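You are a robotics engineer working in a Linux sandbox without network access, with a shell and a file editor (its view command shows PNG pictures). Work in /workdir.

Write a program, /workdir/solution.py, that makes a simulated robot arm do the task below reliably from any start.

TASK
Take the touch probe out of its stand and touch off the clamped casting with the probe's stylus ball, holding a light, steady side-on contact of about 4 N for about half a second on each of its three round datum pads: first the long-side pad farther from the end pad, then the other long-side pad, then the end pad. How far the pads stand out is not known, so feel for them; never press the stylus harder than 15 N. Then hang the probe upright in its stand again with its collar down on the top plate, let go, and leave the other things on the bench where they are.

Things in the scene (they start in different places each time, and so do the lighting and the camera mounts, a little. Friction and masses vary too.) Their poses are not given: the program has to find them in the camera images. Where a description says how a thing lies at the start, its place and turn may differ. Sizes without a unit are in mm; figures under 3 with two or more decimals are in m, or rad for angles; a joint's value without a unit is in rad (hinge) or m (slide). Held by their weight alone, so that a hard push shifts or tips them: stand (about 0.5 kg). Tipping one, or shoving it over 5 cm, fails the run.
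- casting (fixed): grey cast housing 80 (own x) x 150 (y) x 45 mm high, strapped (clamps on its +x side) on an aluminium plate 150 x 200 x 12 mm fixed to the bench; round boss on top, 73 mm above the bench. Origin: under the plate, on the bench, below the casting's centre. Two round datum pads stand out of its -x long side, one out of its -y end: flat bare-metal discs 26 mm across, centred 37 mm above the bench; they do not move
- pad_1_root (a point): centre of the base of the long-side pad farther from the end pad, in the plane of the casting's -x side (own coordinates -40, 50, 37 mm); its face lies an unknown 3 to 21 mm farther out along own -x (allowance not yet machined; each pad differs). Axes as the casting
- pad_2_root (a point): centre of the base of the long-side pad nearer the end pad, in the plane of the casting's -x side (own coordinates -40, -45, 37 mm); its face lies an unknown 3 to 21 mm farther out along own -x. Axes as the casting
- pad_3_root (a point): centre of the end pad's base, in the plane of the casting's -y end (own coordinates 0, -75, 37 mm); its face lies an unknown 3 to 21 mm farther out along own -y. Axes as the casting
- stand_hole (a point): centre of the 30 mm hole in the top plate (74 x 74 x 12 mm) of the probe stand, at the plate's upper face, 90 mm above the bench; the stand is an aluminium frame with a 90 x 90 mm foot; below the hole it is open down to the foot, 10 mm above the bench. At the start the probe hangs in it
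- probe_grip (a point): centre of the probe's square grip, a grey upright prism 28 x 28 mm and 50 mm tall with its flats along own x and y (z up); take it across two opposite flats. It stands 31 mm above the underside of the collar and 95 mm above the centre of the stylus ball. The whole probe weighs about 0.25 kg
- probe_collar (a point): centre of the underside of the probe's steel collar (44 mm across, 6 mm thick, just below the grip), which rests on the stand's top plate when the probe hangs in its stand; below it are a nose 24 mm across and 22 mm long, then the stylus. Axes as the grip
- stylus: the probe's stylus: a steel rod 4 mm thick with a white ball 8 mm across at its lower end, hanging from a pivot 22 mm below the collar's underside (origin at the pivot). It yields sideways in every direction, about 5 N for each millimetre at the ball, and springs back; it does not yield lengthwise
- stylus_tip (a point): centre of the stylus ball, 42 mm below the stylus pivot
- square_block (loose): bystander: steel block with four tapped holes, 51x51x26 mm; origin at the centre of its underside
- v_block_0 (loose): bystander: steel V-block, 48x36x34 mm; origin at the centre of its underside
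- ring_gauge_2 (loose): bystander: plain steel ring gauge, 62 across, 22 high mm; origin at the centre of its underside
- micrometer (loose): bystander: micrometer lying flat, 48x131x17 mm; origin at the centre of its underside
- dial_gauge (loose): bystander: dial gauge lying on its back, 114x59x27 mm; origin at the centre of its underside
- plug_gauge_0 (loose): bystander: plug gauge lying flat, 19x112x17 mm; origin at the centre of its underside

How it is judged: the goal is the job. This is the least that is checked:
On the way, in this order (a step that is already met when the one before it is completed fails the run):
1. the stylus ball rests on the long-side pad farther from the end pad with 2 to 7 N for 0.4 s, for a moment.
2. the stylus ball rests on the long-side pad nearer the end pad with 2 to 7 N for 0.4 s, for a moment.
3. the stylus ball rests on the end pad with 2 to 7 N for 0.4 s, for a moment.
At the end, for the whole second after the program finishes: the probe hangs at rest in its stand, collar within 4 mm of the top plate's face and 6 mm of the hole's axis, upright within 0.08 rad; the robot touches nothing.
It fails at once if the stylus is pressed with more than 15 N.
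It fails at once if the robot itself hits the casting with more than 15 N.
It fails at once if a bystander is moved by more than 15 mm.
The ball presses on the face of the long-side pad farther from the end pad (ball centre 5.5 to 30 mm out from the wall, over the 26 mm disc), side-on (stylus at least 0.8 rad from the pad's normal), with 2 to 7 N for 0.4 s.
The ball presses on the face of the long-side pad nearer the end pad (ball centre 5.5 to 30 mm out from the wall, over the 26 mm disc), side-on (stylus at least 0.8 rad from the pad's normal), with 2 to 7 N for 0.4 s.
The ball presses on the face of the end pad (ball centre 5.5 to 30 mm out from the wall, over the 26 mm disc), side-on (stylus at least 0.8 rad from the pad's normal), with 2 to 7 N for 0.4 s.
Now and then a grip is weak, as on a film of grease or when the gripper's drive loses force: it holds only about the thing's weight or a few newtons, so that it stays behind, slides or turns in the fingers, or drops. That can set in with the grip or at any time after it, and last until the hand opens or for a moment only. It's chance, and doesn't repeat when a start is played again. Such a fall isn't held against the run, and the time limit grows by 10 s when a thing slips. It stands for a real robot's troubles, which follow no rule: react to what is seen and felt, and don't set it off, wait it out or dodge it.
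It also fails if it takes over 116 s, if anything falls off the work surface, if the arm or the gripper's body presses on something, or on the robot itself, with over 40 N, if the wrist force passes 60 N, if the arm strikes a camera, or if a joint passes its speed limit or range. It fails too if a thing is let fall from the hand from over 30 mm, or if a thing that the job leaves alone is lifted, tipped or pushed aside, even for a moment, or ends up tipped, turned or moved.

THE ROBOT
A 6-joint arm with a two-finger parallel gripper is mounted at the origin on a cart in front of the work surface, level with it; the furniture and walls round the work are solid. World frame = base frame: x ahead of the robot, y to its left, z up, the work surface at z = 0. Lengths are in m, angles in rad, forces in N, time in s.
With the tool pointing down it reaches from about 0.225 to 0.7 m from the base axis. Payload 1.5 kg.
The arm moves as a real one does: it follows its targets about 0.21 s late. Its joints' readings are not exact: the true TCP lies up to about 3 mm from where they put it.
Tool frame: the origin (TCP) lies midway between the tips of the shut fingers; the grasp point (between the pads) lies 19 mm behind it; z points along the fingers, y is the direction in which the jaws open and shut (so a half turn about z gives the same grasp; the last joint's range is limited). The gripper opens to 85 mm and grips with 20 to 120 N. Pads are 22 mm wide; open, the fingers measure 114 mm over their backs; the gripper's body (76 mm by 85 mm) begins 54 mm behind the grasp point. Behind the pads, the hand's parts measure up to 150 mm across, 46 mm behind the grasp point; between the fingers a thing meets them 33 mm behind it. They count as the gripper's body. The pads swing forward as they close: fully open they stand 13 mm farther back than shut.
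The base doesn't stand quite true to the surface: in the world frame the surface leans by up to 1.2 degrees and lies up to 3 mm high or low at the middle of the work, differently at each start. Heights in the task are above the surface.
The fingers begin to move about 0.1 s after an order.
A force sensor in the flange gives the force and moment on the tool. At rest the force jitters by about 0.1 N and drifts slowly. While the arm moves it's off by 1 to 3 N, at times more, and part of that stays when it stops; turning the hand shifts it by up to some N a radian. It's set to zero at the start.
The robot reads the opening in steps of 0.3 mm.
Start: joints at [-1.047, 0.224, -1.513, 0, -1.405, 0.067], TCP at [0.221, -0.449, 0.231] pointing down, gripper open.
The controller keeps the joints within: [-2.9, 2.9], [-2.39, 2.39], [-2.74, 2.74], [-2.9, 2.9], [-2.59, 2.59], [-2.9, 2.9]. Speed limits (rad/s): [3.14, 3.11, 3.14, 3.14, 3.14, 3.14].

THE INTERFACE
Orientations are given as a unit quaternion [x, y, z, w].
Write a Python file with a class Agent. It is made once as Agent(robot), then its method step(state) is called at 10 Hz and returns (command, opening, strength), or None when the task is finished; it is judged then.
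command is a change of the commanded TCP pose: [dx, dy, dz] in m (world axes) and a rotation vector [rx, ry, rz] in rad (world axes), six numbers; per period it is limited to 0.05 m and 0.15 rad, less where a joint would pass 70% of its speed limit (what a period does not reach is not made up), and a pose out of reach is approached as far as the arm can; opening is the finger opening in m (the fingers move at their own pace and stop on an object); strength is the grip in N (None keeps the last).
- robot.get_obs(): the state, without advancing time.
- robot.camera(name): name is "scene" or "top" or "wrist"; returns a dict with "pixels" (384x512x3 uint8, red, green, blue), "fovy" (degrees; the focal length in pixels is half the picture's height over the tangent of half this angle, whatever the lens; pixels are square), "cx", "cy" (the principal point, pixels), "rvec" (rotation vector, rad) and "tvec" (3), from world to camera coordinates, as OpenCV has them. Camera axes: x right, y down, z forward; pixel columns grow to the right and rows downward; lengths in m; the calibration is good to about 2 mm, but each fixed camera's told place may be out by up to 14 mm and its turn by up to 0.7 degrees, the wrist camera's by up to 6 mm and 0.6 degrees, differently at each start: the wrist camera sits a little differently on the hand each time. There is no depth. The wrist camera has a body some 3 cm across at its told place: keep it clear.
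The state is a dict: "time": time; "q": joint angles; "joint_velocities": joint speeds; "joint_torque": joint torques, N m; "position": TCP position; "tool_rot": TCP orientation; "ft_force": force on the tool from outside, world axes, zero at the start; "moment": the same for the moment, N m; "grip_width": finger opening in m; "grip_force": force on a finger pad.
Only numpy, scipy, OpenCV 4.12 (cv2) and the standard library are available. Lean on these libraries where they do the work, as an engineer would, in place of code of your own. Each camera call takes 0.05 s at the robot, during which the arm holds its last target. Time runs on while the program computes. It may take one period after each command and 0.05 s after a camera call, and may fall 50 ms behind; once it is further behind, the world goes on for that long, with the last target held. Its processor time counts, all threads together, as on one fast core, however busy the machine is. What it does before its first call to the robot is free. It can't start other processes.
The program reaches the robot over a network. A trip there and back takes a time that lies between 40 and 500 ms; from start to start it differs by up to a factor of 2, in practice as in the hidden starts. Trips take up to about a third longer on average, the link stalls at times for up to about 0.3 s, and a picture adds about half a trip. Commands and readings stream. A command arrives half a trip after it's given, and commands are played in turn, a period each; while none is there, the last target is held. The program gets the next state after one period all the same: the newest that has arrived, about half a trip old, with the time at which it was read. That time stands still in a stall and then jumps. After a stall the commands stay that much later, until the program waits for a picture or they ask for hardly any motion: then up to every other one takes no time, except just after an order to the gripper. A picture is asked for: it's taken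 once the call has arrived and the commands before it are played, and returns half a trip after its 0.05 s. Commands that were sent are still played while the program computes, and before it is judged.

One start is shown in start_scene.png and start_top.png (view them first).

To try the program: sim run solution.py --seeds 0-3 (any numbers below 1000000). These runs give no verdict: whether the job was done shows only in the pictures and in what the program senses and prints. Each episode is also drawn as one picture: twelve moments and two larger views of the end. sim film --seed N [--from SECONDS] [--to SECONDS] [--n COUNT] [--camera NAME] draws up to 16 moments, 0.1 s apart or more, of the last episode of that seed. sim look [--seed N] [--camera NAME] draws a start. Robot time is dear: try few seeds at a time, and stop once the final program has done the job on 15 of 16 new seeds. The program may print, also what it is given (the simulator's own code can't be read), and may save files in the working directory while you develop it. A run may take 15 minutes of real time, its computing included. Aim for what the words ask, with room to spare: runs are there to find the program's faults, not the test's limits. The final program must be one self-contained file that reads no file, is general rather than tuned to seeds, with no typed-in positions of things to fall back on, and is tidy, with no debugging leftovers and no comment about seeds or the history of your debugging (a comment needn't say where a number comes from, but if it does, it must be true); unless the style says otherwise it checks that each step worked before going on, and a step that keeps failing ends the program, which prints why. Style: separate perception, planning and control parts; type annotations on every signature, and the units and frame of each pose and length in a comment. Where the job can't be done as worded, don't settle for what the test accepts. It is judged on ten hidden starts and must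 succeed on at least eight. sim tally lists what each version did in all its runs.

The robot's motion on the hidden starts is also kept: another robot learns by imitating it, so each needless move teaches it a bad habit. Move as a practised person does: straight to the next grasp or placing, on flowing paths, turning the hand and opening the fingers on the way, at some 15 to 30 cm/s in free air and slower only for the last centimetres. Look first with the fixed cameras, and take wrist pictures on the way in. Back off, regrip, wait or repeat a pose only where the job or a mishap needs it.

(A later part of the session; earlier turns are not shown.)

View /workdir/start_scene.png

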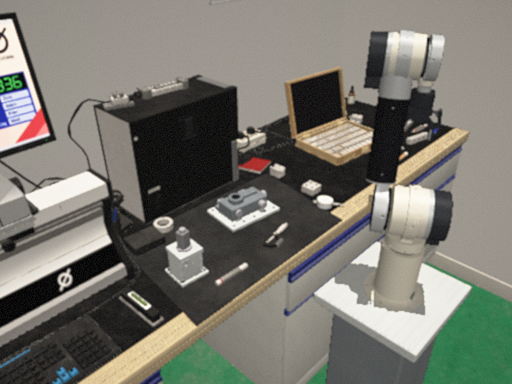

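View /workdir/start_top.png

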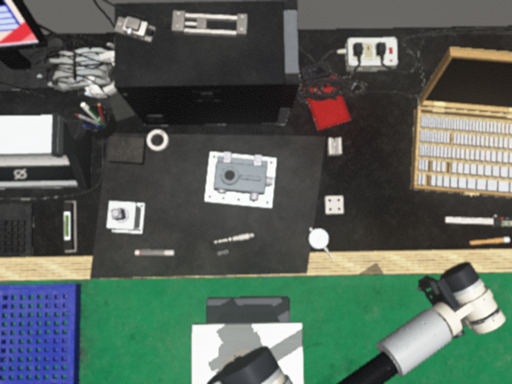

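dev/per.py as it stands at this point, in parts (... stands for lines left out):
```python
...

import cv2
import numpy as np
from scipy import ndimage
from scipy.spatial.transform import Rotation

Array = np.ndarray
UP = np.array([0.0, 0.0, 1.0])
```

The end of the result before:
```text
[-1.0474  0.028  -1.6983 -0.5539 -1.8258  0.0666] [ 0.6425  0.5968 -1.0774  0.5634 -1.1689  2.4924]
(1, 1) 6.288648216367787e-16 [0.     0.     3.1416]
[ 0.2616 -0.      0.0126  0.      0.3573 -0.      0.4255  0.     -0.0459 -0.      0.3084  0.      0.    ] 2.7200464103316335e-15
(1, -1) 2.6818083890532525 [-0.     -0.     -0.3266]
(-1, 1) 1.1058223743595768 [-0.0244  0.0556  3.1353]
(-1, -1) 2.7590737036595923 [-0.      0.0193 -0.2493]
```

```bash
cd /workdir; cp data/L0.pkl data/D0.pkl; cp data/L1.pkl data/D1.pkl; cat > dev/t11.py <<'E'
from part1 import *
import pickle
A=pickle.load(open('data/D0.pkl','rb'))[1];B=pickle.load(open('data/D1.pkl','rb'))[1]
g=lambda im:cv2.resize((255*(im[:,:,::-1]/255.)**.6).astype(np.uint8),(640,640),interpolation=cv2.INTER_CUBIC)
d=lambda a,b:cv2.resize(np.clip(128+2*(b['pixels'].astype(int)-a['pixels']),0,255).astype(np.uint8)[100:300,140:380],(640,533),interpolation=cv2.INTER_NEAREST)
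cv2.imwrite('pics/a.png',np.vstack([np.hstack([g(A[5]['pixels'][:128,250:378]),g(B[4]['pixels'][220:348,225:353])]),np.hstack([d(A[0],A[6]),d(B[0],B[5])])]))
E
python3 dev/t11.py
```

View /workdir/pics/a.png

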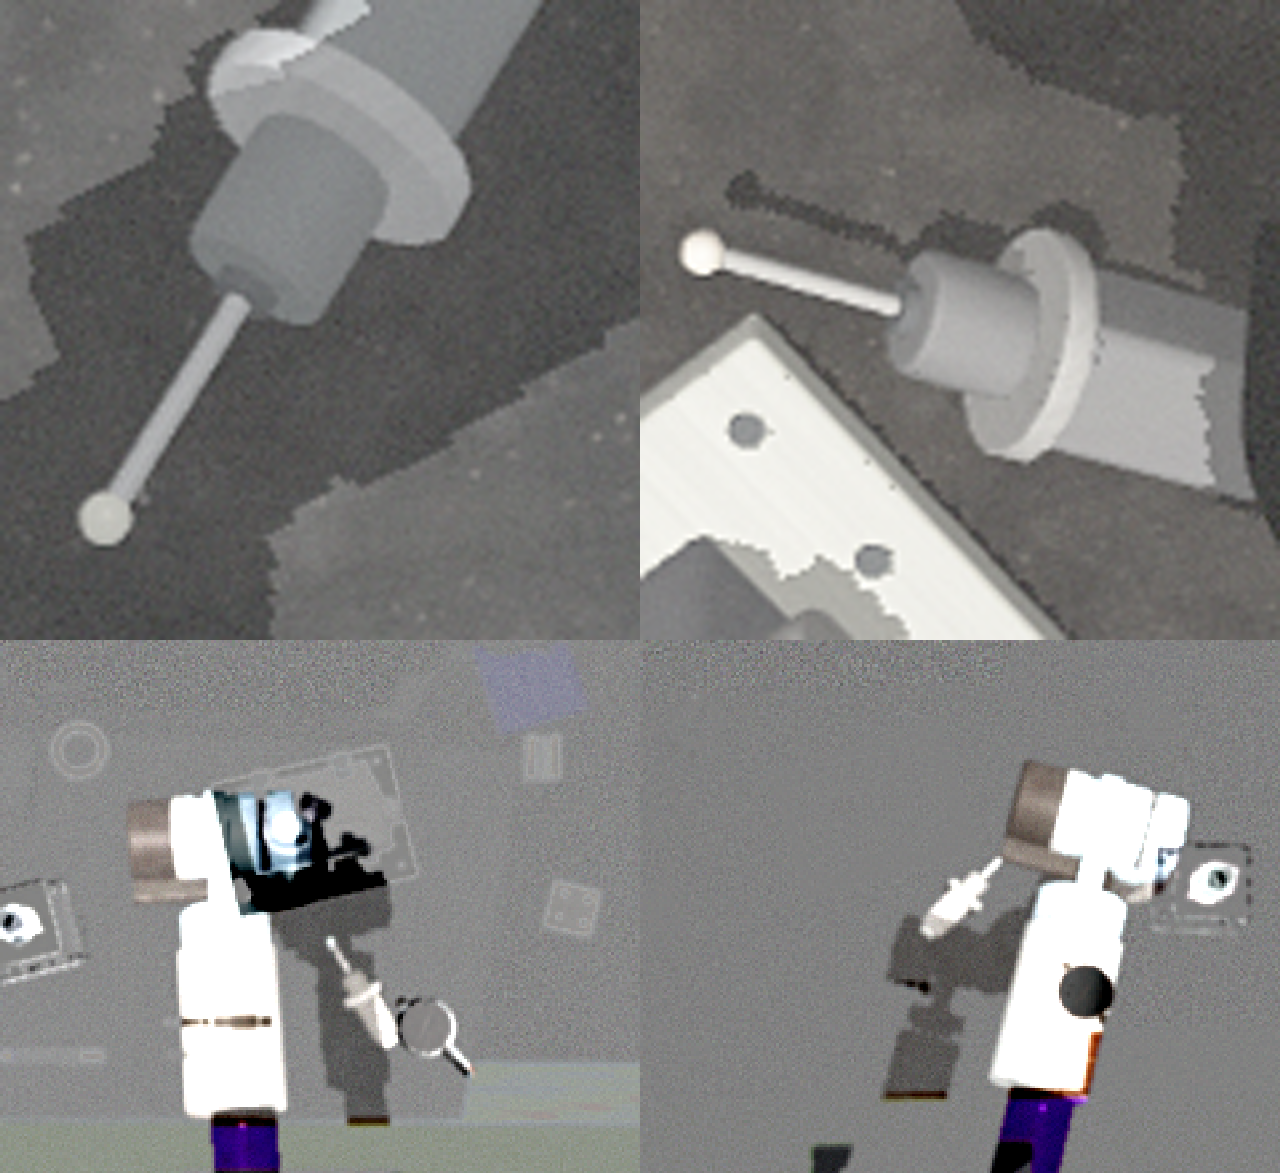

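```bash
cd /workdir; python3 - <<'E'
s=open('dev/part1.py').read()
s=s.replace("Solid(cylinder(0.024, -0.022, 0.0), METAL),                             # nose","Solid(cylinder(0.024, -0.0205, 0.0), GREY),                             # nose")
s=s.replace('''def survey(view''','''def metal_in(view: View) -> Array:
    """How much (0 to 1) each pixel looks like bare metal."""
    darkest, brightest = (f(view.pixels, axis=2).astype(np.float32) for f in (np.min, np.max))
    return np.clip((darkest - 75) / 40, 0, 1) * (brightest - darkest < 0.2 * brightest)


def footprint(frame: Array, size_x: float, size_y: float) -> Array:
    """Map that is true within a rectangle (m) about a pose (m, world frame)."""
    corners = (apply(frame, box(size_x, size_y, 0, 0)[:4])[:, :2] - MAP_CORNER) / MAP_CELL
    cells = np.zeros(MAP_SIZE[::-1], np.uint8)
    return cv2.fillConvexPoly(cells, np.round(corners).astype(np.int32), 1) > 0


def survey(view''').replace('''    darkest, brightest = (f(view.pixels, axis=2).astype(np.float32) for f in (np.min, np.max))
    metal = np.clip((darkest - 75) / 40, 0, 1) * (brightest - darkest < 0.2 * brightest)
    to_camera = np.linalg.inv(view.camera)
''','''    metal, to_camera = metal_in(view), np.linalg.inv(view.camera)
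''')
a=s.index("    rest = view.overhead");b=s.index("    centre, yaw, _ = find_slab(rest")
s=s[:a]+"    rest = view.overhead(metal, 0.05) * ~footprint(casting, 0.17, 0.22)\n"+s[b:]
s=s.replace("centre, yaw, _ = find_slab","centre, yaw = find_slab").replace("-> tuple[Array, float, float]:\n    \"\"\"Centre (m, world xy), yaw and score of","-> tuple[Array, float]:\n    \"\"\"Centre (m, world xy) and yaw (rad) of").replace("    return best\n","    return best[:2]\n")
a=s.index("        scores = []\n        for guess");b=s.index("class Sight")
s=s[:a]+'''        best = (-1.0, guesses[0])
        for guess in guesses:
            self.poses["probe"] = guess
            bodies = self.bodies(view, present, opening)
            shift, score = best_shift(view, trace(view, bodies, ["probe"], 6.0), reach)
            if score > best[0]:
                seen = bodies["probe"][0]
                offset = shift @ seen[:2, :3] * seen[2, 3] / view.focal     # m, probe frame
                best = (score, guess @ pose(offset) if follow else guess)
        self.poses["probe"] = best[1]


'''+s[b:]
s=s.replace('''opening: float, reach: float) -> None:
        """Take the probe pose that fits the edges best when shifted by up to reach (px)."""''','''opening: float, reach: float, follow: bool = False) -> None:
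        """Take the probe pose that fits the edges best when shifted by up to reach (px).

        With follow, the pose is moved by that shift.
        """''')
a=s.index("        self.unplaced = {");b=s.index("    def probe_hangs")
s=s[:a]+'''        self.top = top
        self.unplaced = {"casting", "stand"}
        self.surveyed = dict(zip(("casting", "stand"), survey(top)))    # m, world frame
        for name, frame in self.surveyed.items():
            self.reset(name, frame, self.ROUGH[name])

    def refine(self, view: View, name: str, opening: float, doubt: float = 1.0) -> bool:
        """Refine a thing's pose, doubt times WANDER off, if it shows where it is expected."""
        poses, covariance = dict(self.poses), self.covariance.copy()
        self.loosen(name, doubt * np.array(self.WANDER))
        present = [name, "probe"] if self.held else [name]
        if self.fit(view, present, {name: 6.0 * doubt}, opening)[name] > self.SEEN:
            return True
        self.poses, self.covariance = poses, covariance
        return False

    def place(self, view: View, name: str, opening: float) -> None:
        """Find the casting or the stand near where it was last seen; opening (m) is the hand's."""
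        if name not in self.unplaced:
            if self.refine(view, name, opening):
                return
            self.reset(name, self[name], self.ROUGH[name])
        present = [name, "probe"] if self.held else [name]
        hand = {"hand": 30.0} if opening > FULL_OPENING - 0.001 else {}
        poses, covariance = dict(self.poses), self.covariance.copy()
        if min(self.fit(view, present, {name: 55.0} | hand, opening).values()) < self.SEEN:
            self.poses, self.covariance = poses, covariance
            raise Mishap(f"the wrist camera cannot make out the {name}")
        if name in self.unplaced:
            self.top_error = (self.surveyed[name] - self[name])[:2, 3]
            self.unplaced.discard(name)
            for other in self.unplaced:
                self.poses[other] = moved(self[other], -np.r_[self.top_error, 0])

'''+s[b:]
s=s.replace("        self.top = top\n","        self.top = top\n        self.top_error = np.zeros(2)    # m, world xy: the top camera's places less the true ones\n")
s=s.replace('''    """A step that could not be completed; the message says why."""
''','''    """The job cannot be finished; the message says why."""


class Mishap(Exception):
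    """Something went wrong that another try may put right; the message says what."""
''')
s=s.replace("def take_hold(self, view: View, opening: float)","def take_hold(self, view: View, beside: str, opening: float)").replace('self.probe_shift(view, "stand", opening)','self.probe_shift(view, beside, opening)')
s=s.replace('''        held[:3, :3] = np.c_[np.cross([0, -1, 0], axis), [0, -1, 0], axis]
''','''        held[:3, :3] = np.c_[np.cross([0, -1, 0], axis), [0, -1, 0], axis]
''')
s+='''
    def bench_height(self) -> float:
        """Height (m, world frame) of the bench between the casting and the stand."""
        return (self["casting"][2, 3] + self["stand"][2, 3] - STAND_HEIGHT) / 2

    def corrected_map(self, image: Array, height: float) -> Array:
        """A top-camera image as a map at a height (m), rid of that camera's error."""
        return ndimage.shift(self.top.overhead(image, height), -self.top_error[::-1] / MAP_CELL, order=1)

    def small_things(self) -> Array:
        """Map that is true where the bystanders lay at the start."""
        known = footprint(self["casting"], 0.18, 0.23) | footprint(self["stand"], 0.14, 0.14)
        return (self.corrected_map(metal_in(self.top), 0.02) > 0.5) & ~known

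    def changes(self, top: View) -> list[Array]:
        """The two places (m, world frame) where the top view differs most from the first one."""
        before, now = (np.sqrt(v.pixels.mean(2, dtype=np.float32)) for v in (self.top, top))
        change = cv2.GaussianBlur(now - before * np.median(now / (before + 1e-3)), (0, 0), 1.0)
        change = self.corrected_map(np.clip(np.abs(change) - 0.5, 0, 2), 0.02)
        change[footprint(self["stand"], 0.125, 0.125)] = 0
        x, y = MAP_CORNER[:, None, None] + MAP_CELL * np.indices(MAP_SIZE).transpose(0, 2, 1)
        change[~work_area()] = 0
        places = []
        for _ in range(2):
            cell = cv2.minMaxLoc(cv2.GaussianBlur(change, (0, 0), 0.02 / MAP_CELL))[3]
            place = MAP_CORNER + MAP_CELL * np.array(cell)
            places.append(np.r_[place, self.bench_height()])
            change[np.hypot(x - place[0], y - place[1]) < 0.06] = 0
        return places

    def find_fallen(self, view: View, near: Array, opening: float) -> bool:
        """Look for the probe lying near a place on the bench (m, world frame)."""
        present, loose = ["casting", "stand", "probe"], (0.008,) * 3 + (0.15,) * 3
        headings = [upright(near, yaw) @ LYING for yaw in np.arange(0, 2 * np.pi, 0.11)]
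        self.choose_probe(view, present, headings, opening, 33.0, follow=True)
        flat, eye = self["probe"], view.camera[:3, 3]
        sight_line = (eye - flat[:3, 3]) / (eye - flat[:3, 3])[2]
        propped = [moved(flat, sight_line * rise) @ pose(rotvec=(swing, pitch, 0)) @ pose(rotvec=UP * roll)
                   for rise in (0.0, 0.015, 0.035, 0.06) for pitch in (-0.6, -0.3, 0.0, 0.3)
                   for swing in (-0.08, 0.0, 0.08) for roll in (0.0, np.pi / 6, -np.pi / 6)]
        for guesses, least in (([flat], 0.8), (propped, self.SEEN)):
            self.choose_probe(view, present, guesses, opening, 9.0, follow=True)
            for _ in range(2):
                self.reset("probe", self["probe"], loose)
                share = self.fit(view, present, {"probe": 0.0}, opening)["probe"]
            print('fallen',share,(self['probe'][:3,3]*1e3).round(1),self['probe'][2,:3].round(2))  #DBG
            if share > least:
                return True
        return False

    def follow_fallen(self, view: View, opening: float) -> bool:
        """Refine the pose of the lying probe from a nearer picture; whether it shows there."""
        self.loosen("probe", (0.0015,) * 3 + (0.01,) * 3)
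        present = ["casting", "stand", "probe"]
        return self.fit(view, present, {"probe": 20.0}, opening)["probe"] > 0.5
'''
s=s.replace('''def wrap(''','''def upright(position: Array, yaw: float) -> Array:
    """Upright pose at a position (m, parent frame) with a heading (rad)."""
    return pose(position, UP * yaw)


def wrap(''')
s=s.replace('''# Pad frames''','''# The probe at rest on its collar's rim and one end of its grip (m, rad; frame on the bench below).
LYING = pose((-0.018, 0, 0.0227), (0, np.pi / 2 + 0.167, 0))

# Pad frames''')
s=s.replace('''def find_slab''','''def work_area() -> Array:
    """Map that is true for the part of the bench that is free of furniture."""
    return footprint(pose((0.50, 0, 0)), 0.47, 0.95)


def find_slab''').replace("from scipy.spatial import","from scipy import ndimage\nfrom scipy.optimize import least_squares\nfrom scipy.spatial import")
open('dev/part1.py','w').write(s)

s=open('dev/part2.py').read()
a=s.index("def upright(");b=s.index("def bearing");s=s[:a]+s[b:]
a=s.index("class Mishap");b=s.index("class Arm");s=s[:a]+s[b:]
a=s.index("# Heights (m) above the seat");b=s.index("\nLeg = ");s=s[:a]+"NOSE_LENGTH = 0.022                     # m\nSIDE_OPENING = 0.048                    # m, to take the probe from the bench\n"+s[b:]
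s=s.replace('''

# ======================================================================================
# Control''','''

def leans(tool: Array) -> bool:
    """Whether a tool pose (world frame) points well away from straight down."""
    return bool(tool[2, 2] > -np.cos(0.45))


# The arm: per joint, its place (m) in the frame of the link before, and its axis.
JOINTS = (((0, 0, 0.2616), (0, 0, 1)), ((0, 0.0126, 0), (0, 1, 0)), ((0, 0, 0.3573), (0, -1, 0)),
          ((0, 0, 0.4255), (0, 0, 1)), ((0, -0.0459, 0), (0, -1, 0)), ((0, 0, 0.3084), (0, 0, 1)))
# Joint ranges (rad) to plan in: inside the limits, and off the wrist's singular pose.
JOINT_RANGE = np.array([(-2.7, -2.2, -2.6, -2.7, -2.4, -2.75), (2.7, 2.2, -0.4, 2.7, -0.4, 2.75)])
# Spheres (x, y, z, radius; m) that cover the forearm and wrist, in the fourth link's frame, and
# the hand behind the finger pads, in the tool frame.
WRIST_SPHERES = np.array([(0, 0, -0.2, 0.055), (0, 0, -0.1, 0.055), (0, 0.035, 0, 0.06), (0, -0.05, 0, 0.06)])
HAND_SPHERES = np.array([(0, 0, -0.25, 0.045), (0, 0, -0.18, 0.048), (0, 0, -0.11, 0.047),
                         (0, 0.045, -0.07, 0.027), (0, -0.045, -0.07, 0.027), (*MOUNT[:3, 3], 0.025)])


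def link_poses(joints: Array) -> list[Array]:
    """Poses (m, world frame) of the links at joint angles (rad); the last is the tool."""
    frames = [np.eye(4)]
    for angle, (place, axis) in zip(joints + [0, 0, 0, 0, 0, np.pi], JOINTS):
        frames.append(frames[-1] @ pose(place, angle * np.array(axis)))
    return frames[1:]


def solve_joints(tool: Array, near: Array) -> Array | None:
    """Joint angles (rad) in the planning range for a tool pose (m, world frame), if any."""
    def error(arm: Array) -> Array:
        """How far the first five joints leave the TCP (m) and the fingers' direction off."""
        miss = link_poses(np.r_[arm, 0])[-1] - tool
        return np.r_[miss[:3, 3], 0.3 * miss[:3, 2]]

    low, high = JOINT_RANGE[:, :5]
    found = least_squares(error, np.clip(near[:5], low, high), bounds=(low, high), max_nfev=20,
                          xtol=1e-5, gtol=1e-7)
    roll = yaw_of(np.linalg.inv(link_poses(np.r_[found.x, 0])[-1]) @ tool)
    return np.r_[found.x, roll] if found.cost < 1e-8 and abs(roll) < JOINT_RANGE[1, 5] else None


def swing(start: Array, end: Array) -> list[Array]:
    """One tool pose (m, world frame) per period, turning the joints smoothly between angles (rad)."""
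    tools = [link_poses(q)[-1] for q in np.linspace(start, end, 11)]
    steps = np.array([twist_between(a, b) for a, b in zip(tools, tools[1:])]).reshape(10, 2, 3)
    travel, turn = 10 * np.linalg.norm(steps, axis=2).max(0)
    duration = 1.5 * max(travel / 0.3, max(turn, np.abs(end - start).max()) / 1.3, 0.3)
    phase = np.linspace(0, 1, int(duration / PERIOD) + 2)[1:]
    return [link_poses(start + (end - start) * p)[-1] for p in phase ** 2 * (3 - 2 * phase)]


class Obstacles:
    """What stands on the bench, as footprints with heights (m, world frame)."""

    def __init__(self, casting: Array, stand: Array, small_things: Array, bench: float) -> None:
        self.bench = bench
        layers = ((small_things, 0.032), (footprint(casting, 0.150, 0.200), 0.012),
                  (footprint(casting, 0.115, 0.185), 0.052), (footprint(casting, 0.080, 0.150), 0.073),
                  (footprint(stand, 0.084, 0.084), STAND_HEIGHT), (~work_area(), 0.42))
        self.layers = [(ndimage.distance_transform_edt(~cells) * MAP_CELL, bench + height)
                       for cells, height in layers]
        front = int((0.35 - MAP_CORNER[0]) / MAP_CELL)      # no furniture on the robot's side
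        self.layers[-1][0][:, :front] = self.layers[-1][0][:, front:front + 1]
        self.layers[-1][0][:, :front + 30] = np.maximum(self.layers[-1][0][:, :front + 30],
                                                        self.layers[-1][0][:, front + 30:front + 31])

    def clearance(self, frame: Array, spheres: Array, fixed_only: bool = False) -> float:
        """Least gap (m) between the obstacles and spheres (x, y, z, radius) in a world pose."""
        centres = apply(frame, spheres[:, :3])
        cells = ((centres[:, :2] - MAP_CORNER) / MAP_CELL).T[::-1]
        gaps = [np.hypot(ndimage.map_coordinates(distance, cells, order=1, mode="nearest"),
                         np.maximum(centres[:, 2] - top, 0)) for distance, top in self.layers[fixed_only:]]
        return float(np.min(np.min(gaps + [centres[:, 2] - self.bench], axis=0) - spheres[:, 3]))

    def arm_clearance(self, joints: Array) -> float:
        """Least gap (m) between the obstacles and the arm at joint angles (rad), pads aside."""
        links = link_poses(joints)
        return min(self.clearance(links[3], WRIST_SPHERES), self.clearance(links[5], HAND_SPHERES))


def plan_side_grasp(probe: Array, obstacles: Obstacles, joints: Array) -> Array:
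    """Tool pose (m, probe frame) in which to take the probe, lying at a pose (m, world frame).

    The more the hand leans towards the probe's cap, the less it must lean to hang it up; with the
    camera on the stylus's side, it can watch that.
    """
    quarter = max((pose(rotvec=UP * k * np.pi / 2) for k in range(4)), key=lambda q: (probe @ q)[2, 0])
    tips = np.array([(x, side * (SIDE_OPENING / 2 + y), -0.005, 0.002)
                     for x in (-0.009, 0.009) for side in (1, -1) for y in (0.002, 0.012)])
    support = max(obstacles.bench, probe[2, 3] - 0.024 if probe[2, 3] < obstacles.bench + 0.03 else -1)
    options = []
    for slant, half_turn in product((0.9, 1.1, 1.3, 1.5, 1.7), (0, np.pi)):
        for outward in np.arange(0, 0.0161, 0.002):
            grasp = (quarter @ pose((outward, 0, GRASP_HEIGHT + GRASP_DEPTH + 0.002), (0, slant, 0))
                     @ FLIP @ pose(UP * GRASP_DEPTH, UP * (np.pi - half_turn)))
            tool = probe @ grasp
            if (obstacles.clearance(tool, tips, fixed_only=True) > 0.003
                    and apply(tool, tips[:, :3])[:, 2].min() > support + 0.005):
                break
        else:
            continue
        at = solve_joints(tool, joints)
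        if at is None or solve_joints(moved(tool, UP * 0.15), at) is None:
            continue
        gap = obstacles.arm_clearance(at)
        if gap > 0.003:
            crowding = max(0.0, 0.02 - gap) + max(0.0, 0.004 - obstacles.clearance(tool, tips))
            options.append((slant + 0.2 * half_turn + 20 * outward + 40 * crowding, grasp))
    if not options:
        raise Failure("the probe has fallen where the hand cannot take it")
    return min(options, key=lambda option: option[0])[1]


def plan_side_hang(stand: Array, held: Array, obstacles: Obstacles, joints: Array) -> float:
    """Heading (rad, world frame) at which to hang a probe that is held aslant (m, tool frame)."""
    options = []
    for yaw in np.arange(0, 2 * np.pi, np.pi / 10):
        seated = upright(stand[:3, 3], yaw) @ np.linalg.inv(held)
        low = solve_joints(seated, joints)
        high = None if low is None else solve_joints(moved(seated, UP * SIDE_HOVER), low)
        if high is None or obstacles.arm_clearance(low) < 0.005:
            continue
        way = np.linspace(joints, high, 8)
        gap = min(obstacles.arm_clearance(q) for q in [low, *way])
        ball_gap = min(obstacles.clearance(link_poses(q)[-1] @ held, np.r_[BALL, 0][None]) for q in way)
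        if min(gap, ball_gap - 0.015) > 0.005:
            options.append((np.abs(high - joints).max() - 100 * min(gap, 0.03), float(yaw)))
    if not options:
        raise Failure("the arm cannot reach the stand with the probe held aslant")
    return min(options)[1]


# ======================================================================================
# Control''')
s=s.replace("SIDE_OPENING = 0.048 ","SIDE_HOVER = 0.125                      # m, above the seat, for a probe held aslant\nSIDE_OPENING = 0.048 ")
s=s.replace('''        for target in blend(self.target, legs):
            if check:
                check()
            yield self.command(target)
''','''        yield from self.follow(blend(self.target, legs), check)

    def follow(self, targets: list[Array], check: Callable[[], None] | None) -> Steps:
        for target in targets:
            if check:
                check()
            yield self.command(target)

    def joints(self) -> Array:
        """Joint angles (rad) of the commanded pose."""
        found = solve_joints(self.target, self.state["q"])
        return self.state["q"] if found is None else found

    def travel(self, goal: Array, check: Callable[[], None] | None = None) -> Steps:
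        """Go to a high tool pose (m, world frame); by the joints, if the hand has far to turn."""
        turn = np.linalg.norm(twist_between(self.target, goal)[3:])
        if not (leans(self.target) or leans(goal) or turn > 2.0):
            yield from self.move(over(self.target, goal), check)
            return
        if self.target[2, 3] < TRAVEL_HEIGHT - 0.02:
            yield from self.move([(moved(self.target, UP * (TRAVEL_HEIGHT - self.target[2, 3])), BRISK)], check)
        start = self.joints()
        end = solve_joints(goal, start)
        if end is None:
            raise Failure("a pose that the job needs is out of the arm's reach")
        yield from self.follow(swing(start, end), check)
''').replace("SIDE_HOVER = 0.125 ","TRAVEL_HEIGHT = 0.20                    # m, world frame: the TCP clears all on the bench\nSIDE_HOVER = 0.125 ")
a=s.index("    def seat(");b=s.index("# ======================================================================================\n# The job")
s=s[:a]+'''    def lower(self, floor: float, free: list[float]) -> Steps:
        """Feel downwards to a TCP height (m, world frame); returns whether something bore up.

        free holds upward force readings (N) taken with the probe hanging free, and gains more.
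        """
        for _ in range(round(10.0 / PERIOD)):
            self.check_hold()
            height = self.state["position"][2]
            free.append(self.state["ft_force"][2])
            if free[-1] - np.median(free) > 2.2 and height < self.target[2, 3] + 0.003:
                return True
            if height < floor:
                break
            yield self.command(moved(self.target, UP * np.clip(
                height - SEAT_LEAD - self.target[2, 3], -FEEL_SPEED * PERIOD, 0)))
        return False

    def find_hole(self, seated: Array) -> Steps:
        """Feel the nose into the hole, about a seat (m, world frame); returns the seat found."""
        around = [0.0035 * np.array([np.cos(a), np.sin(a), 0]) for a in np.arange(5) * 0.4 * np.pi]
        for offset in [np.zeros(3), *around]:
            yield from self.move([(moved(self.target, UP * 0.003), CAREFUL)] * int(offset.any())
                                 + [(moved(seated, offset + UP * (NOSE_LENGTH + 0.003)), 0.03)])
            yield from self.wait(self.arrived, 1.0)
            if not (yield from self.lower(seated[2, 3] + NOSE_LENGTH - 0.004, [])):
                return moved(seated, offset)
        yield from self.move([(moved(seated, UP * HOVER), CAREFUL)])
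        raise Mishap("the probe's nose does not go into the hole")

    def seat(self, seated: Array, doubt: float) -> Steps:
        """Lower the probe until it rests, at a tool pose (m, world frame) give or take doubt (m)."""
        free: list[float] = []

        def check() -> None:
            self.check_hold()
            free.append(self.state["ft_force"][2])
            if free[-1] - np.median(free) > 6.0:
                raise Mishap("the probe caught on the stand")

        stages = ((0.070, 0.1), (NOSE_LENGTH + 0.008, 0.12), (doubt, CAREFUL))  # m above, m/s
        clearance = self.target[2, 3] - seated[2, 3]
        try:
            yield from self.move([(moved(seated, UP * height), speed)
                                  for height, speed in stages if height < clearance], check)
        except Mishap:
            if self.holds():
                yield from self.move([(moved(self.tool, UP * 0.010), BRISK)])
            raise
        if not (yield from self.lower(seated[2, 3] - doubt - 0.004, free)):
            raise Mishap("the collar did not come to rest on the stand")


'''+s[b:]
s=s.replace('''        self.script = self.job()
''','''        self.fallen = False             # the probe is in neither the hand nor the stand
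        self.script = self.job()
''').replace("        self.fallen = False             # the probe is in neither the hand nor the stand\n","")
a=s.index("    def job(self)");b=s.index("    def nearest_thing")
s=s[:a]+'''    def job(self) -> Steps:
        arm = self.arm
        self.home = arm.target
        sight = self.sight = Sight(self.look("top"))
        trouble = None
        for _ in range(self.MISHAPS + 1):
            try:
                if sight.held:
                    self.check_probe(self.nearest_thing(), place=False)
                elif trouble and self.dropped:
                    yield from self.take_from_bench()
                yield from self.carry_on()
                print("Done: three pads touched off, and the probe hangs in its stand.")
                return
            except Mishap as mishap:
                trouble = str(mishap)
                print(f"{arm.state['time']:.1f} s: {trouble}.")
                self.dropped = sight.held and not arm.holds() and self.nearest_thing() == "casting"
                sight.held = sight.held and arm.holds()
        raise Failure(f"too many mishaps, the last being that {trouble}")

    def carry_on(self) -> Steps:
        """Do what is left of the job, from wherever the probe now is."""
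        arm, sight = self.arm, self.sight
        while True:
            if not sight.held:
                if not (yield from self.inspect_stand()):
                    yield from self.take_from_bench()
                elif self.touched < len(PADS):
                    yield from self.take_from_stand()
                else:
                    return
            if self.touched < len(PADS) and arm.holds_firmly() and firmly_seated(sight["probe"]):
                yield from self.touch_pads()
            yield from self.hang()

'''+s[b:]
s=s.replace("        self.script = self.job()\n","        self.dropped = False            # the probe has just fallen, away from the stand\n        self.home = np.eye(4)           # m, world frame: the tool pose at the first picture\n        self.script = self.job()\n").replace("elif trouble and self.dropped:","elif self.dropped:")
s=s.replace("if near and arm.target[2, 2] < -0.9:","if near and not leans(arm.target):").replace('''        yield from arm.move(over(arm.target, goal))
        view = self.look()''','''        yield from arm.travel(goal)
        view = self.look()''')
s=s.replace("self.sight.take_hold(view, arm.width)","self.sight.take_hold(view, self.nearest_thing(), arm.width)")
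s=s.replace('''        raise Failure("the probe is not in its stand")
        yield
''','''        """Find the fallen probe and lift it by its grip."""
        arm, sight = self.arm, self.sight
        arm.opening = FULL_OPENING
        yield from arm.travel(self.home)    # as in the first top picture, so only the probe differs
        yield from arm.wait(arm.arrived, 1.5)
        for place in sight.changes(self.look("top")):
            yield from arm.travel(upright(place + UP * 0.18, grasp_yaw(pose(place))) @ FLIP)
            yield from arm.wait(lambda: arm.arrived(0.02), 1.0)
            view = self.look()
            if sight.find_fallen(view, place, arm.width):
                break
        else:
            raise Mishap("the fallen probe cannot be found")
        grasp = plan_side_grasp(sight["probe"], self.obstacles(), arm.joints())
        print('grasp',twist_between(np.eye(4),grasp).round(3),grasp[2,2].round(2),solve_joints(sight['probe']@grasp,arm.joints()).round(2))  #DBG
        near = sight["probe"] @ grasp @ pose(UP * -0.045)
        yield from arm.travel(moved(sight["probe"] @ grasp, UP * 0.15))
        arm.opening = SIDE_OPENING
        yield from arm.move([(near, BRISK)])
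        yield from arm.wait(lambda: arm.arrived(0.01), 1.0)
        view = self.look()
        if not sight.follow_fallen(view, arm.width):
            raise Mishap("the fallen probe is not where it seemed to be")
        print('near',(sight['probe'][:3,3]*1e3).round(1),sight['probe'][2,:3].round(2))  #DBG
        grasp = sight["probe"] @ grasp
        yield from arm.move([(grasp @ pose(UP * -0.025), CAREFUL), (grasp @ pose(UP * -0.003), 0.04),
                             (grasp, 0.015)])
        yield from arm.wait(lambda: arm.arrived(0.004), 1.0)
        yield from self.grip()
        yield from arm.move([(moved(arm.target, UP * (TRAVEL_HEIGHT - arm.target[2, 3])), BRISK)],
                            arm.check_hold)
        self.check_probe(self.nearest_thing(), place=False)

    def obstacles(self) -> Obstacles:
        sight = self.sight
        return Obstacles(sight["casting"], sight["stand"], sight.small_things(), sight.bench_height())
''')
a=s.index("    def hang(self)")
s=s[:a]+'''    def hang(self) -> Steps:
        """Carry the probe to the stand, seat it and let go."""
        arm, sight = self.arm, self.sight
        if in_hole(arm.target @ sight["probe"], sight["stand"]):
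            yield from arm.seat(self.seat_below(), 0.004)
        elif leans(sight["probe"]):
            yield from self.hang_aslant()
        else:
            hover = moved(hang_pose(sight["stand"], sight["probe"]), UP * HOVER)
            legs = over(arm.target, hover)
            if self.confirmed < self.touched:
                away = moved(arm.target, (sight["casting"] @ PADS[self.touched - 1])[:3, 2] * 0.010)
                legs = [(away, CAREFUL)] + over(away, hover)
            yield from arm.move(legs, arm.check_hold)
            yield np.zeros(6)           # lets the arm slow down, for a sharp picture
            self.check_probe("stand")
            yield from arm.seat(hang_pose(sight["stand"], sight["probe"]), 0.0012)
        yield from arm.release()
        sight.held = False

    def hang_aslant(self) -> Steps:
        """Seat a probe that is held from the side, where the camera has a poor view of the hole."""
        arm, sight = self.arm, self.sight
        yaw = plan_side_hang(sight["stand"], sight["probe"], self.obstacles(), arm.joints())
        seated = upright(sight["stand"][:3, 3], yaw) @ np.linalg.inv(sight["probe"])
        print('side hang',solve_joints(seated,arm.joints()).round(2),(sight['stand'][:3,3]*1e3).round(1))  #DBG
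        yield from arm.travel(moved(seated, UP * SIDE_HOVER), arm.check_hold)
        yield from arm.move([(moved(seated, UP * 0.085), 0.1)], arm.check_hold)
        self.check_probe("stand", place=False)
        yield from arm.move([(moved(self.seat_below(), UP * (NOSE_LENGTH + 0.012)), CAREFUL)], arm.check_hold)
        yield from arm.wait(lambda: arm.arrived(0.005), 1.0)
        view = self.look()
        ok = sight.refine(view, "stand", arm.width, doubt=2.5)
        print('refine',ok,(sight['stand'][:3,3]*1e3).round(1))  #DBG
        seated = yield from arm.find_hole(self.seat_below())
        yield from arm.seat(seated, 0.004)

    def seat_below(self) -> Array:
        """Tool pose (m, world frame), turned as it is now, that brings the collar to its seat."""
        collar = (self.arm.target @ self.sight["probe"])[:3, 3]
        return moved(self.arm.target, self.sight["stand"][:3, 3] - collar)
'''
open('dev/part2.py','w').write(s)
s=open('dev/part1.py').read().replace("from typing","from itertools import product\nfrom typing");open('dev/part1.py','w').write(s)
E
sh dev/build.sh
cat > dev/t12.py <<'E'
from dbg import *
import pickle,time
from calib import draw
np.set_printoptions(suppress=True,precision=2,linewidth=250)
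ims=[]
for sd,i,near in((0,5,(.415,-.12)),(1,4,(.48,-.03))):
    log,P=pickle.load(open(f'data/D{sd}.pkl','rb'));V=[View(p) for p in P]
    S=Sight(V[0]);S.probe_hangs(V[1],.085);print(S.changes(V[i+1]),S.top_error)
    t=time.process_time();print(S.find_fallen(V[i],np.r_[near,S.bench_height()],.085),time.process_time()-t,S.bench_height())
    ims.append(draw(V[i],trace(V[i],S.bodies(V[i],['casting','stand','probe'],.085),['probe']),2))
    O=Obstacles(S['casting'],S['stand'],S.small_things(),S.bench_height());q0=log[-1][0]['q'];print(twist_between(link_poses(q0)[-1],pose(log[-1][0]['position'],Rotation.from_quat(log[-1][0]['tool_rot']).as_rotvec())))
    for xy in((.42,-.1),(.45,.12),(.38,.1),(.58,.18),(.6,-.18)):
      for yaw in np.arange(0,6.28,.785):
        pr=upright(np.r_[xy,O.bench],yaw)@LYING;t=time.process_time()
        try:
            g=plan_side_grasp(pr,O,q0);q=solve_joints(moved(pr@g,UP*.18),q0);held=np.linalg.inv(g)
            print(xy,round(yaw,2),'slant %.2f'%np.arccos(-g[2,2]),'camlow',g[2,0]<0,'out',np.hypot(*apply(g,-UP*.019)[:2]).round(3),q,end=' ')
            y=plan_side_hang(S['stand'],held,O,q);qq=solve_joints(upright(S['stand'][:3,3],y)@g,q);print(qq,round(O.arm_clearance(qq),3),round(time.process_time()-t,2))
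        except Failure as e:print(xy,round(yaw,2),e)
cv2.imwrite('pics/a.png',np.hstack(ims))
E
python3 dev/t12.py
```

View /workdir/pics/a.png

```text
[array([0.46, 0.07, 0.  ]), array([0.34, 0.06, 0.  ])] [0.01 0.01]
fallen 0.6666666666666666 [ 432.5 -152.8   23.4] [-0.97  0.03 -0.26]
fallen 0.8666666666666667 [ 425.  -153.3   25.3] [-0.99 -0.02 -0.15]
True 0.41076759000000007 0.0029427961363524616
[ 0.  0. -0. -0.  0. -0.]
(0.42, -0.1) 0.0 slant 1.50 camlow False out 0.006 [-0.13  0.3  -1.55 -0.03 -1.53 -0.13] [-0.03  0.8  -1.65  1.5  -1.54 -2.45] 0.019 0.29
(0.42, -0.1) 0.78 slant 1.30 camlow False out 0.006 [ 0.06  0.33 -1.59 -0.28 -1.56 -0.67] [ 0.04  0.84 -1.37  1.19 -1.62 -2.26] 0.027 0.3
(0.42, -0.1) 1.57 slant 1.10 camlow False out 0.006 [ 0.27  0.12 -1.95 -0.63 -1.33 -1.06] [ 0.08  0.74 -1.41  1.05 -1.5  -2.18] 0.036 0.32
(0.42, -0.1) 2.36 slant 0.90 camlow False out 0.006 [ 0.29 -0.32 -2.48 -1.06 -0.84 -1.38] [ 0.19  0.81 -1.16  0.79 -1.64 -2.15] 0.038 0.33
(0.42, -0.1) 3.14 slant 1.50 camlow True out 0.006 [-0.2  -0.17 -2.04  0.05 -1.04 -0.22] [-0.03  0.8  -1.65  1.5  -1.54  0.69] 0.019 0.3
(0.42, -0.1) 3.92 slant 1.30 camlow False out 0.006 [-0.48 -0.06 -1.95  0.46 -1.16  1.71] [-0.    0.67 -1.68  1.38 -1.38 -2.33] 0.028 0.26
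(0.42, -0.1) 4.71 slant 1.30 camlow False out 0.006 [-0.46  0.23 -1.64  0.39 -1.48  1.04] [ 1.    0.57 -2.07 -1.67 -1.21  2.63] 0.026 0.26
(0.42, -0.1) 5.5 slant 0.90 camlow False out 0.006 [-0.38  0.72 -1.12  0.34 -2.06  0.45] [ 0.93  0.37 -2.02 -1.26 -0.89  2.17] 0.046 0.27
(0.45, 0.12) 0.0 slant 1.30 camlow False out 0.006 [ 0.26  0.55 -1.24  0.11 -1.78  0.25] [ 1.    0.57 -2.07 -1.67 -1.21  2.63] 0.026 0.23
(0.45, 0.12) 0.78 slant 1.30 camlow False out 0.006 [ 0.44  0.52 -1.31 -0.15 -1.72 -0.34] [-0.    0.67 -1.68  1.38 -1.38 -2.33] 0.028 0.23
(0.45, 0.12) 1.57 slant 1.50 camlow False out 0.006 [ 0.5   0.24 -1.64 -0.21 -1.38 -1.02] [-0.03  0.8  -1.65  1.5  -1.54 -2.45] 0.019 0.23
(0.45, 0.12) 2.36 slant 1.10 camlow False out 0.006 [ 0.73  0.05 -2.03 -0.71 -1.14 -1.29] [ 0.08  0.74 -1.41  1.05 -1.5  -2.18] 0.036 0.24
(0.45, 0.12) 3.14 slant 1.50 camlow False out 0.006 [ 0.41 -0.07 -1.96 -0.11 -1.03 -2.69] [-0.03  0.8  -1.65  1.5  -1.54 -2.45] 0.019 0.25
(0.45, 0.12) 3.92 slant 1.10 camlow False out 0.006 [ 0.03 -0.21 -2.14  0.59 -0.81  2.06] [ 0.97  0.46 -2.06 -1.5  -1.03  2.43] 0.038 0.25
(0.45, 0.12) 4.71 slant 1.30 camlow False out 0.006 [ 0.02  0.14 -1.74  0.46 -1.29  1.45] [ 1.    0.57 -2.07 -1.67 -1.21  2.63] 0.026 0.22
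(0.45, 0.12) 5.5 slant 1.50 camlow False out 0.006 [ 0.18  0.3  -1.53  0.2  -1.45  0.93] [-0.03  0.8  -1.65  1.5  -1.54 -2.45] 0.019 0.23
(0.38, 0.1) 0.0 slant 0.90 camlow False out 0.006 [ 0.21  0.66 -1.23  0.18 -2.07  0.23] [ 0.8   0.23 -2.22 -1.61 -0.6   2.19] 0.045 0.24
(0.38, 0.1) 0.78 slant 1.30 camlow False out 0.006 [ 0.46  0.33 -1.58 -0.14 -1.66 -0.31] [-0.    0.67 -1.68  1.38 -1.38 -2.33] 0.028 0.23
(0.38, 0.1) 1.57 slant 1.10 camlow False out 0.006 [ 0.71  0.25 -1.78 -0.47 -1.56 -0.75] [ 0.08  0.74 -1.41  1.05 -1.5  -2.18] 0.036 0.26
(0.38, 0.1) 2.36 slant 0.90 camlow False out 0.006 [ 0.94 -0.07 -2.26 -0.88 -1.27 -1.  ] [ 0.19  0.81 -1.16  0.79 -1.64 -2.15] 0.038 0.3
(0.38, 0.1) 3.14 slant 1.50 camlow False out 0.006 [ 0.44 -0.29 -2.15 -0.11 -1.07 -2.66] [-0.03  0.8  -1.65  1.5  -1.54 -2.45] 0.019 0.29
(0.38, 0.1) 3.92 slant 1.10 camlow False out 0.006 [-0.04 -0.45 -2.31  0.59 -0.9   2.04] [ 0.97  0.46 -2.06 -1.5  -1.03  2.43] 0.038 0.31
(0.38, 0.1) 4.71 slant 1.10 camlow False out 0.006 [-0.17  0.01 -1.93  0.64 -1.37  1.21] [ 0.97  0.46 -2.06 -1.5  -1.03  2.43] 0.038 0.29
(0.38, 0.1) 5.5 slant 1.50 camlow False out 0.006 [ 0.16  0.1  -1.76  0.19 -1.42  0.91] [-0.03  0.8  -1.65  1.5  -1.54 -2.45] 0.019 0.25
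(0.58, 0.18) 0.0 slant 1.70 camlow False out 0.004 [ 0.34  0.64 -1.06  0.01 -1.48  0.34] (0.58, 0.18) 0.0 the arm cannot reach the stand with the probe held aslant
(0.58, 0.18) 0.78 slant 1.50 camlow False out 0.006 [ 0.41  0.81 -0.82 -0.09 -1.73 -0.38] [-0.03  0.8  -1.65  1.5  -1.54 -2.45] 0.019 0.25
(0.58, 0.18) 1.57 slant 1.70 camlow False out 0.004 [ 0.4   0.58 -1.16 -0.04 -1.42 -1.16] (0.58, 0.18) 1.57 the arm cannot reach the stand with the probe held aslant
(0.58, 0.18) 2.36 slant 1.70 camlow False out 0.004 [ 0.4   0.51 -1.25 -0.04 -1.36 -1.95] (0.58, 0.18) 2.36 the arm cannot reach the stand with the probe held aslant
(0.58, 0.18) 3.14 slant 1.30 camlow False out 0.006 [ 0.46  0.2  -1.74 -0.26 -0.82 -2.54] [ 1.    0.57 -2.07 -1.67 -1.21  2.63] 0.026 0.29
(0.58, 0.18) 3.92 slant 0.90 camlow False out 0.006 [ 0.07  0.13 -1.89  0.93 -0.65  1.8 ] [ 0.26  0.19 -2.06  1.36 -0.53 -1.79] 0.046 0.29
(0.58, 0.18) 4.71 slant 1.50 camlow False out 0.006 [ 0.21  0.5  -1.26  0.24 -1.34  1.74] [-0.03  0.8  -1.65  1.5  -1.54 -2.45] 0.019 0.25
(0.58, 0.18) 5.5 slant 1.50 camlow False out 0.006 [ 0.23  0.69 -0.97  0.2  -1.6   1.01] [-0.03  0.8  -1.65  1.5  -1.54 -2.45] 0.019 0.26
(0.6, -0.18) 0.0 the probe has fallen where the hand cannot take it
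(0.6, -0.18) 0.78 the probe has fallen where the hand cannot take it
(0.6, -0.18) 1.57 slant 1.70 camlow False out 0.004 [-0.19  0.59 -1.15 -0.04 -1.4  -1.76] (0.6, -0.18) 1.57 the arm cannot reach the stand with the probe held aslant
(0.6, -0.18) 2.36 the probe has fallen where the hand cannot take it
(0.6, -0.18) 3.14 the probe has fallen where the hand cannot take it
(0.6, -0.18) 3.92 slant 1.10 camlow False out 0.006 [-0.55  0.46 -1.39  0.67 -1.21  1.59] [ 0.97  0.46 -2.06 -1.5  -1.03  2.43] 0.038 0.27
(0.6, -0.18) 4.71 slant 1.10 camlow False out 0.006 [-0.52  0.9  -0.71  0.57 -1.83  1.12] [ 0.97  0.46 -2.06 -1.5  -1.03  2.43] 0.038 0.28
(0.6, -0.18) 5.5 slant 1.70 camlow False out 0.004 [-0.26  0.69 -0.98  0.02 -1.5   0.52] (0.6, -0.18) 5.5 the arm cannot reach the stand with the probe held aslant
[array([ 0.58, -0.21, -0.  ]), array([ 0.34, -0.14, -0.  ])] [-0.01  0.02]
fallen 0.9101123595505618 [505.9 -58.   18.3] [-0.99  0.   -0.13]
True 0.22381291900000022 -0.0014656925503399795
[ 0.  0. -0. -0.  0. -0.]
(0.42, -0.1) 0.0 slant 1.10 camlow False out 0.006 [-0.11  0.63 -1.23 -0.07 -1.92 -0.11] [-0.95  0.38 -1.99  1.65 -0.81 -2.26] 0.031 0.24
(0.42, -0.1) 0.78 slant 1.30 camlow False out 0.006 [ 0.06  0.33 -1.6  -0.28 -1.55 -0.67] [-1.02  0.51 -2.02  1.88 -1.04 -2.54] 0.023 0.25
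(0.42, -0.1) 1.57 slant 1.10 camlow False out 0.006 [ 0.27  0.12 -1.95 -0.63 -1.32 -1.06] [-0.95  0.38 -1.99  1.65 -0.81 -2.26] 0.031 0.27
(0.42, -0.1) 2.36 slant 1.30 camlow False out 0.006 [ 0.09 -0.23 -2.19 -0.42 -0.93 -2.05] [-1.02  0.51 -2.02  1.88 -1.04 -2.54] 0.023 0.28
(0.42, -0.1) 3.14 slant 0.90 camlow False out 0.006 [-0.37 -0.52 -2.46  0.62 -0.48  2.32] [-0.16  0.87 -1.24 -0.77 -1.56  2.27] 0.035 0.29
(0.42, -0.1) 3.92 slant 1.30 camlow False out 0.006 [-0.48 -0.06 -1.95  0.46 -1.15  1.71] [-0.06  0.89 -1.51 -1.2  -1.54  2.43] 0.023 0.25
(0.42, -0.1) 4.71 slant 1.30 camlow False out 0.006 [-0.46  0.23 -1.64  0.39 -1.47  1.03] [-0.06  0.89 -1.51 -1.2  -1.54  2.43] 0.023 0.24
(0.42, -0.1) 5.5 slant 1.30 camlow False out 0.006 [-0.31  0.43 -1.41  0.2  -1.69  0.46] [-0.16  0.57 -2.11 -1.88 -1.12  2.69] 0.025 0.23
(0.45, 0.12) 0.0 slant 1.50 camlow False out 0.006 [ 0.28  0.4  -1.43  0.07 -1.55  0.27] [-0.06  0.85 -1.81 -1.59 -1.48  2.65] 0.014 0.24
(0.45, 0.12) 0.78 slant 1.70 camlow False out 0.004 [ 0.36  0.23 -1.63 -0.02 -1.32 -0.42] (0.45, 0.12) 0.78 the arm cannot reach the stand with the probe held aslant
(0.45, 0.12) 1.57 slant 1.10 camlow False out 0.006 [ 0.66  0.43 -1.56 -0.49 -1.58 -0.81] [-0.95  0.38 -1.99  1.65 -0.81 -2.26] 0.031 0.27
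(0.45, 0.12) 2.36 slant 1.10 camlow False out 0.006 [ 0.73  0.06 -2.03 -0.72 -1.13 -1.28] [-0.95  0.38 -1.99  1.65 -0.81 -2.26] 0.031 0.28
(0.45, 0.12) 3.14 slant 1.50 camlow False out 0.006 [ 0.41 -0.06 -1.97 -0.11 -1.02 -2.69] [-1.06  0.67 -2.01  2.01 -1.28 -2.72] 0.014 0.28
(0.45, 0.12) 3.92 slant 1.30 camlow False out 0.006 [ 0.15 -0.14 -2.04  0.33 -0.91  2.35] [-0.06  0.89 -1.51 -1.2  -1.54  2.43] 0.023 0.26
(0.45, 0.12) 4.71 slant 1.10 camlow False out 0.006 [-0.1   0.19 -1.75  0.65 -1.34  1.27] [-0.09  0.78 -1.53 -1.08 -1.41  2.33] 0.032 0.27
(0.45, 0.12) 5.5 slant 1.70 camlow False out 0.004 [ 0.28  0.2  -1.66  0.03 -1.3   1.06] (0.45, 0.12) 5.5 the arm cannot reach the stand with the probe held aslant
(0.38, 0.1) 0.0 slant 1.30 camlow False out 0.006 [ 0.25  0.36 -1.52  0.11 -1.69  0.24] [-0.16  0.57 -2.11 -1.88 -1.12  2.69] 0.025 0.23
(0.38, 0.1) 0.78 slant 0.90 camlow False out 0.006 [ 0.51  0.63 -1.34 -0.23 -1.98 -0.28] [-0.85  0.31 -1.93  1.3  -0.66 -1.84] 0.039 0.26
(0.38, 0.1) 1.57 slant 1.10 camlow False out 0.006 [ 0.71  0.25 -1.79 -0.47 -1.55 -0.74] [-0.95  0.38 -1.99  1.65 -0.81 -2.26] 0.031 0.27
(0.38, 0.1) 2.36 slant 0.90 camlow False out 0.006 [ 0.94 -0.06 -2.27 -0.88 -1.26 -0.99] [-0.85  0.31 -1.93  1.3  -0.66 -1.84] 0.039 0.3
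(0.38, 0.1) 3.14 slant 1.50 camlow False out 0.006 [ 0.44 -0.28 -2.16 -0.12 -1.05 -2.66] [-1.06  0.67 -2.01  2.01 -1.28 -2.72] 0.014 0.29
(0.38, 0.1) 3.92 slant 0.90 camlow False out 0.006 [-0.22 -0.47 -2.4   0.92 -0.92  1.66] [-0.16  0.87 -1.24 -0.77 -1.56  2.27] 0.035 0.29
(0.38, 0.1) 4.71 slant 1.10 camlow False out 0.006 [-0.17  0.02 -1.94  0.64 -1.36  1.21] [-0.09  0.78 -1.53 -1.08 -1.41  2.33] 0.032 0.27
(0.38, 0.1) 5.5 slant 1.30 camlow False out 0.006 [ 0.06  0.22 -1.67  0.32 -1.55  0.8 ] [-0.06  0.89 -1.51 -1.2  -1.54  2.43] 0.023 0.26
(0.58, 0.18) 0.0 the probe has fallen where the hand cannot take it
(0.58, 0.18) 0.78 slant 1.50 camlow False out 0.006 [ 0.41  0.81 -0.83 -0.09 -1.72 -0.38] [-1.06  0.67 -2.01  2.01 -1.28 -2.72] 0.014 0.3
(0.58, 0.18) 1.57 slant 1.30 camlow False out 0.006 [ 0.55  0.74 -1.02 -0.37 -1.62 -0.99] [-1.02  0.51 -2.02  1.88 -1.04 -2.54] 0.023 0.32
(0.58, 0.18) 2.36 slant 1.10 camlow False out 0.006 [ 0.66  0.42 -1.58 -0.7  -1.15 -1.39] [-0.95  0.38 -1.99  1.65 -0.81 -2.26] 0.031 0.33
(0.58, 0.18) 3.14 the probe has fallen where the hand cannot take it
(0.58, 0.18) 3.92 the probe has fallen where the hand cannot take it
(0.58, 0.18) 4.71 the probe has fallen where the hand cannot take it
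(0.58, 0.18) 5.5 the probe has fallen where the hand cannot take it
(0.6, -0.18) 0.0 slant 1.70 camlow False out 0.004 [-0.23  0.7  -0.98 -0.01 -1.5  -0.23] (0.6, -0.18) 0.0 the arm cannot reach the stand with the probe held aslant
(0.6, -0.18) 0.78 slant 1.70 camlow False out 0.004 [-0.2   0.66 -1.05 -0.03 -1.46 -0.98] (0.6, -0.18) 0.78 the arm cannot reach the stand with the probe held aslant
(0.6, -0.18) 1.57 slant 1.50 camlow False out 0.006 [-0.1   0.56 -1.23 -0.24 -1.33 -1.62] [-1.06  0.67 -2.01  2.01 -1.28 -2.72] 0.014 0.32
(0.6, -0.18) 2.36 slant 0.90 camlow False out 0.006 [-0.02  0.19 -2.01 -1.16 -0.6  -1.48] [-0.39  0.25 -2.21 -1.88 -0.45  2.28] 0.043 0.35
(0.6, -0.18) 3.14 slant 1.30 camlow False out 0.006 [-0.31  0.26 -1.64  0.17 -0.83  2.75] [-1.02  0.51 -2.02  1.88 -1.04 -2.54] 0.023 0.31
(0.6, -0.18) 3.92 slant 1.70 camlow False out 0.004 [-0.28  0.57 -1.17  0.03 -1.38  2.07] (0.6, -0.18) 3.92 the arm cannot reach the stand with the probe held aslant
(0.6, -0.18) 4.71 slant 1.50 camlow False out 0.006 [-0.37  0.71 -0.95  0.22 -1.56  1.19] [-1.06  0.67 -2.01  2.01 -1.28 -2.72] 0.014 0.32
(0.6, -0.18) 5.5 slant 1.70 camlow False out 0.004 [-0.26  0.69 -0.99  0.02 -1.49  0.52] (0.6, -0.18) 5.5 the arm cannot reach the stand with the probe held aslant
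```

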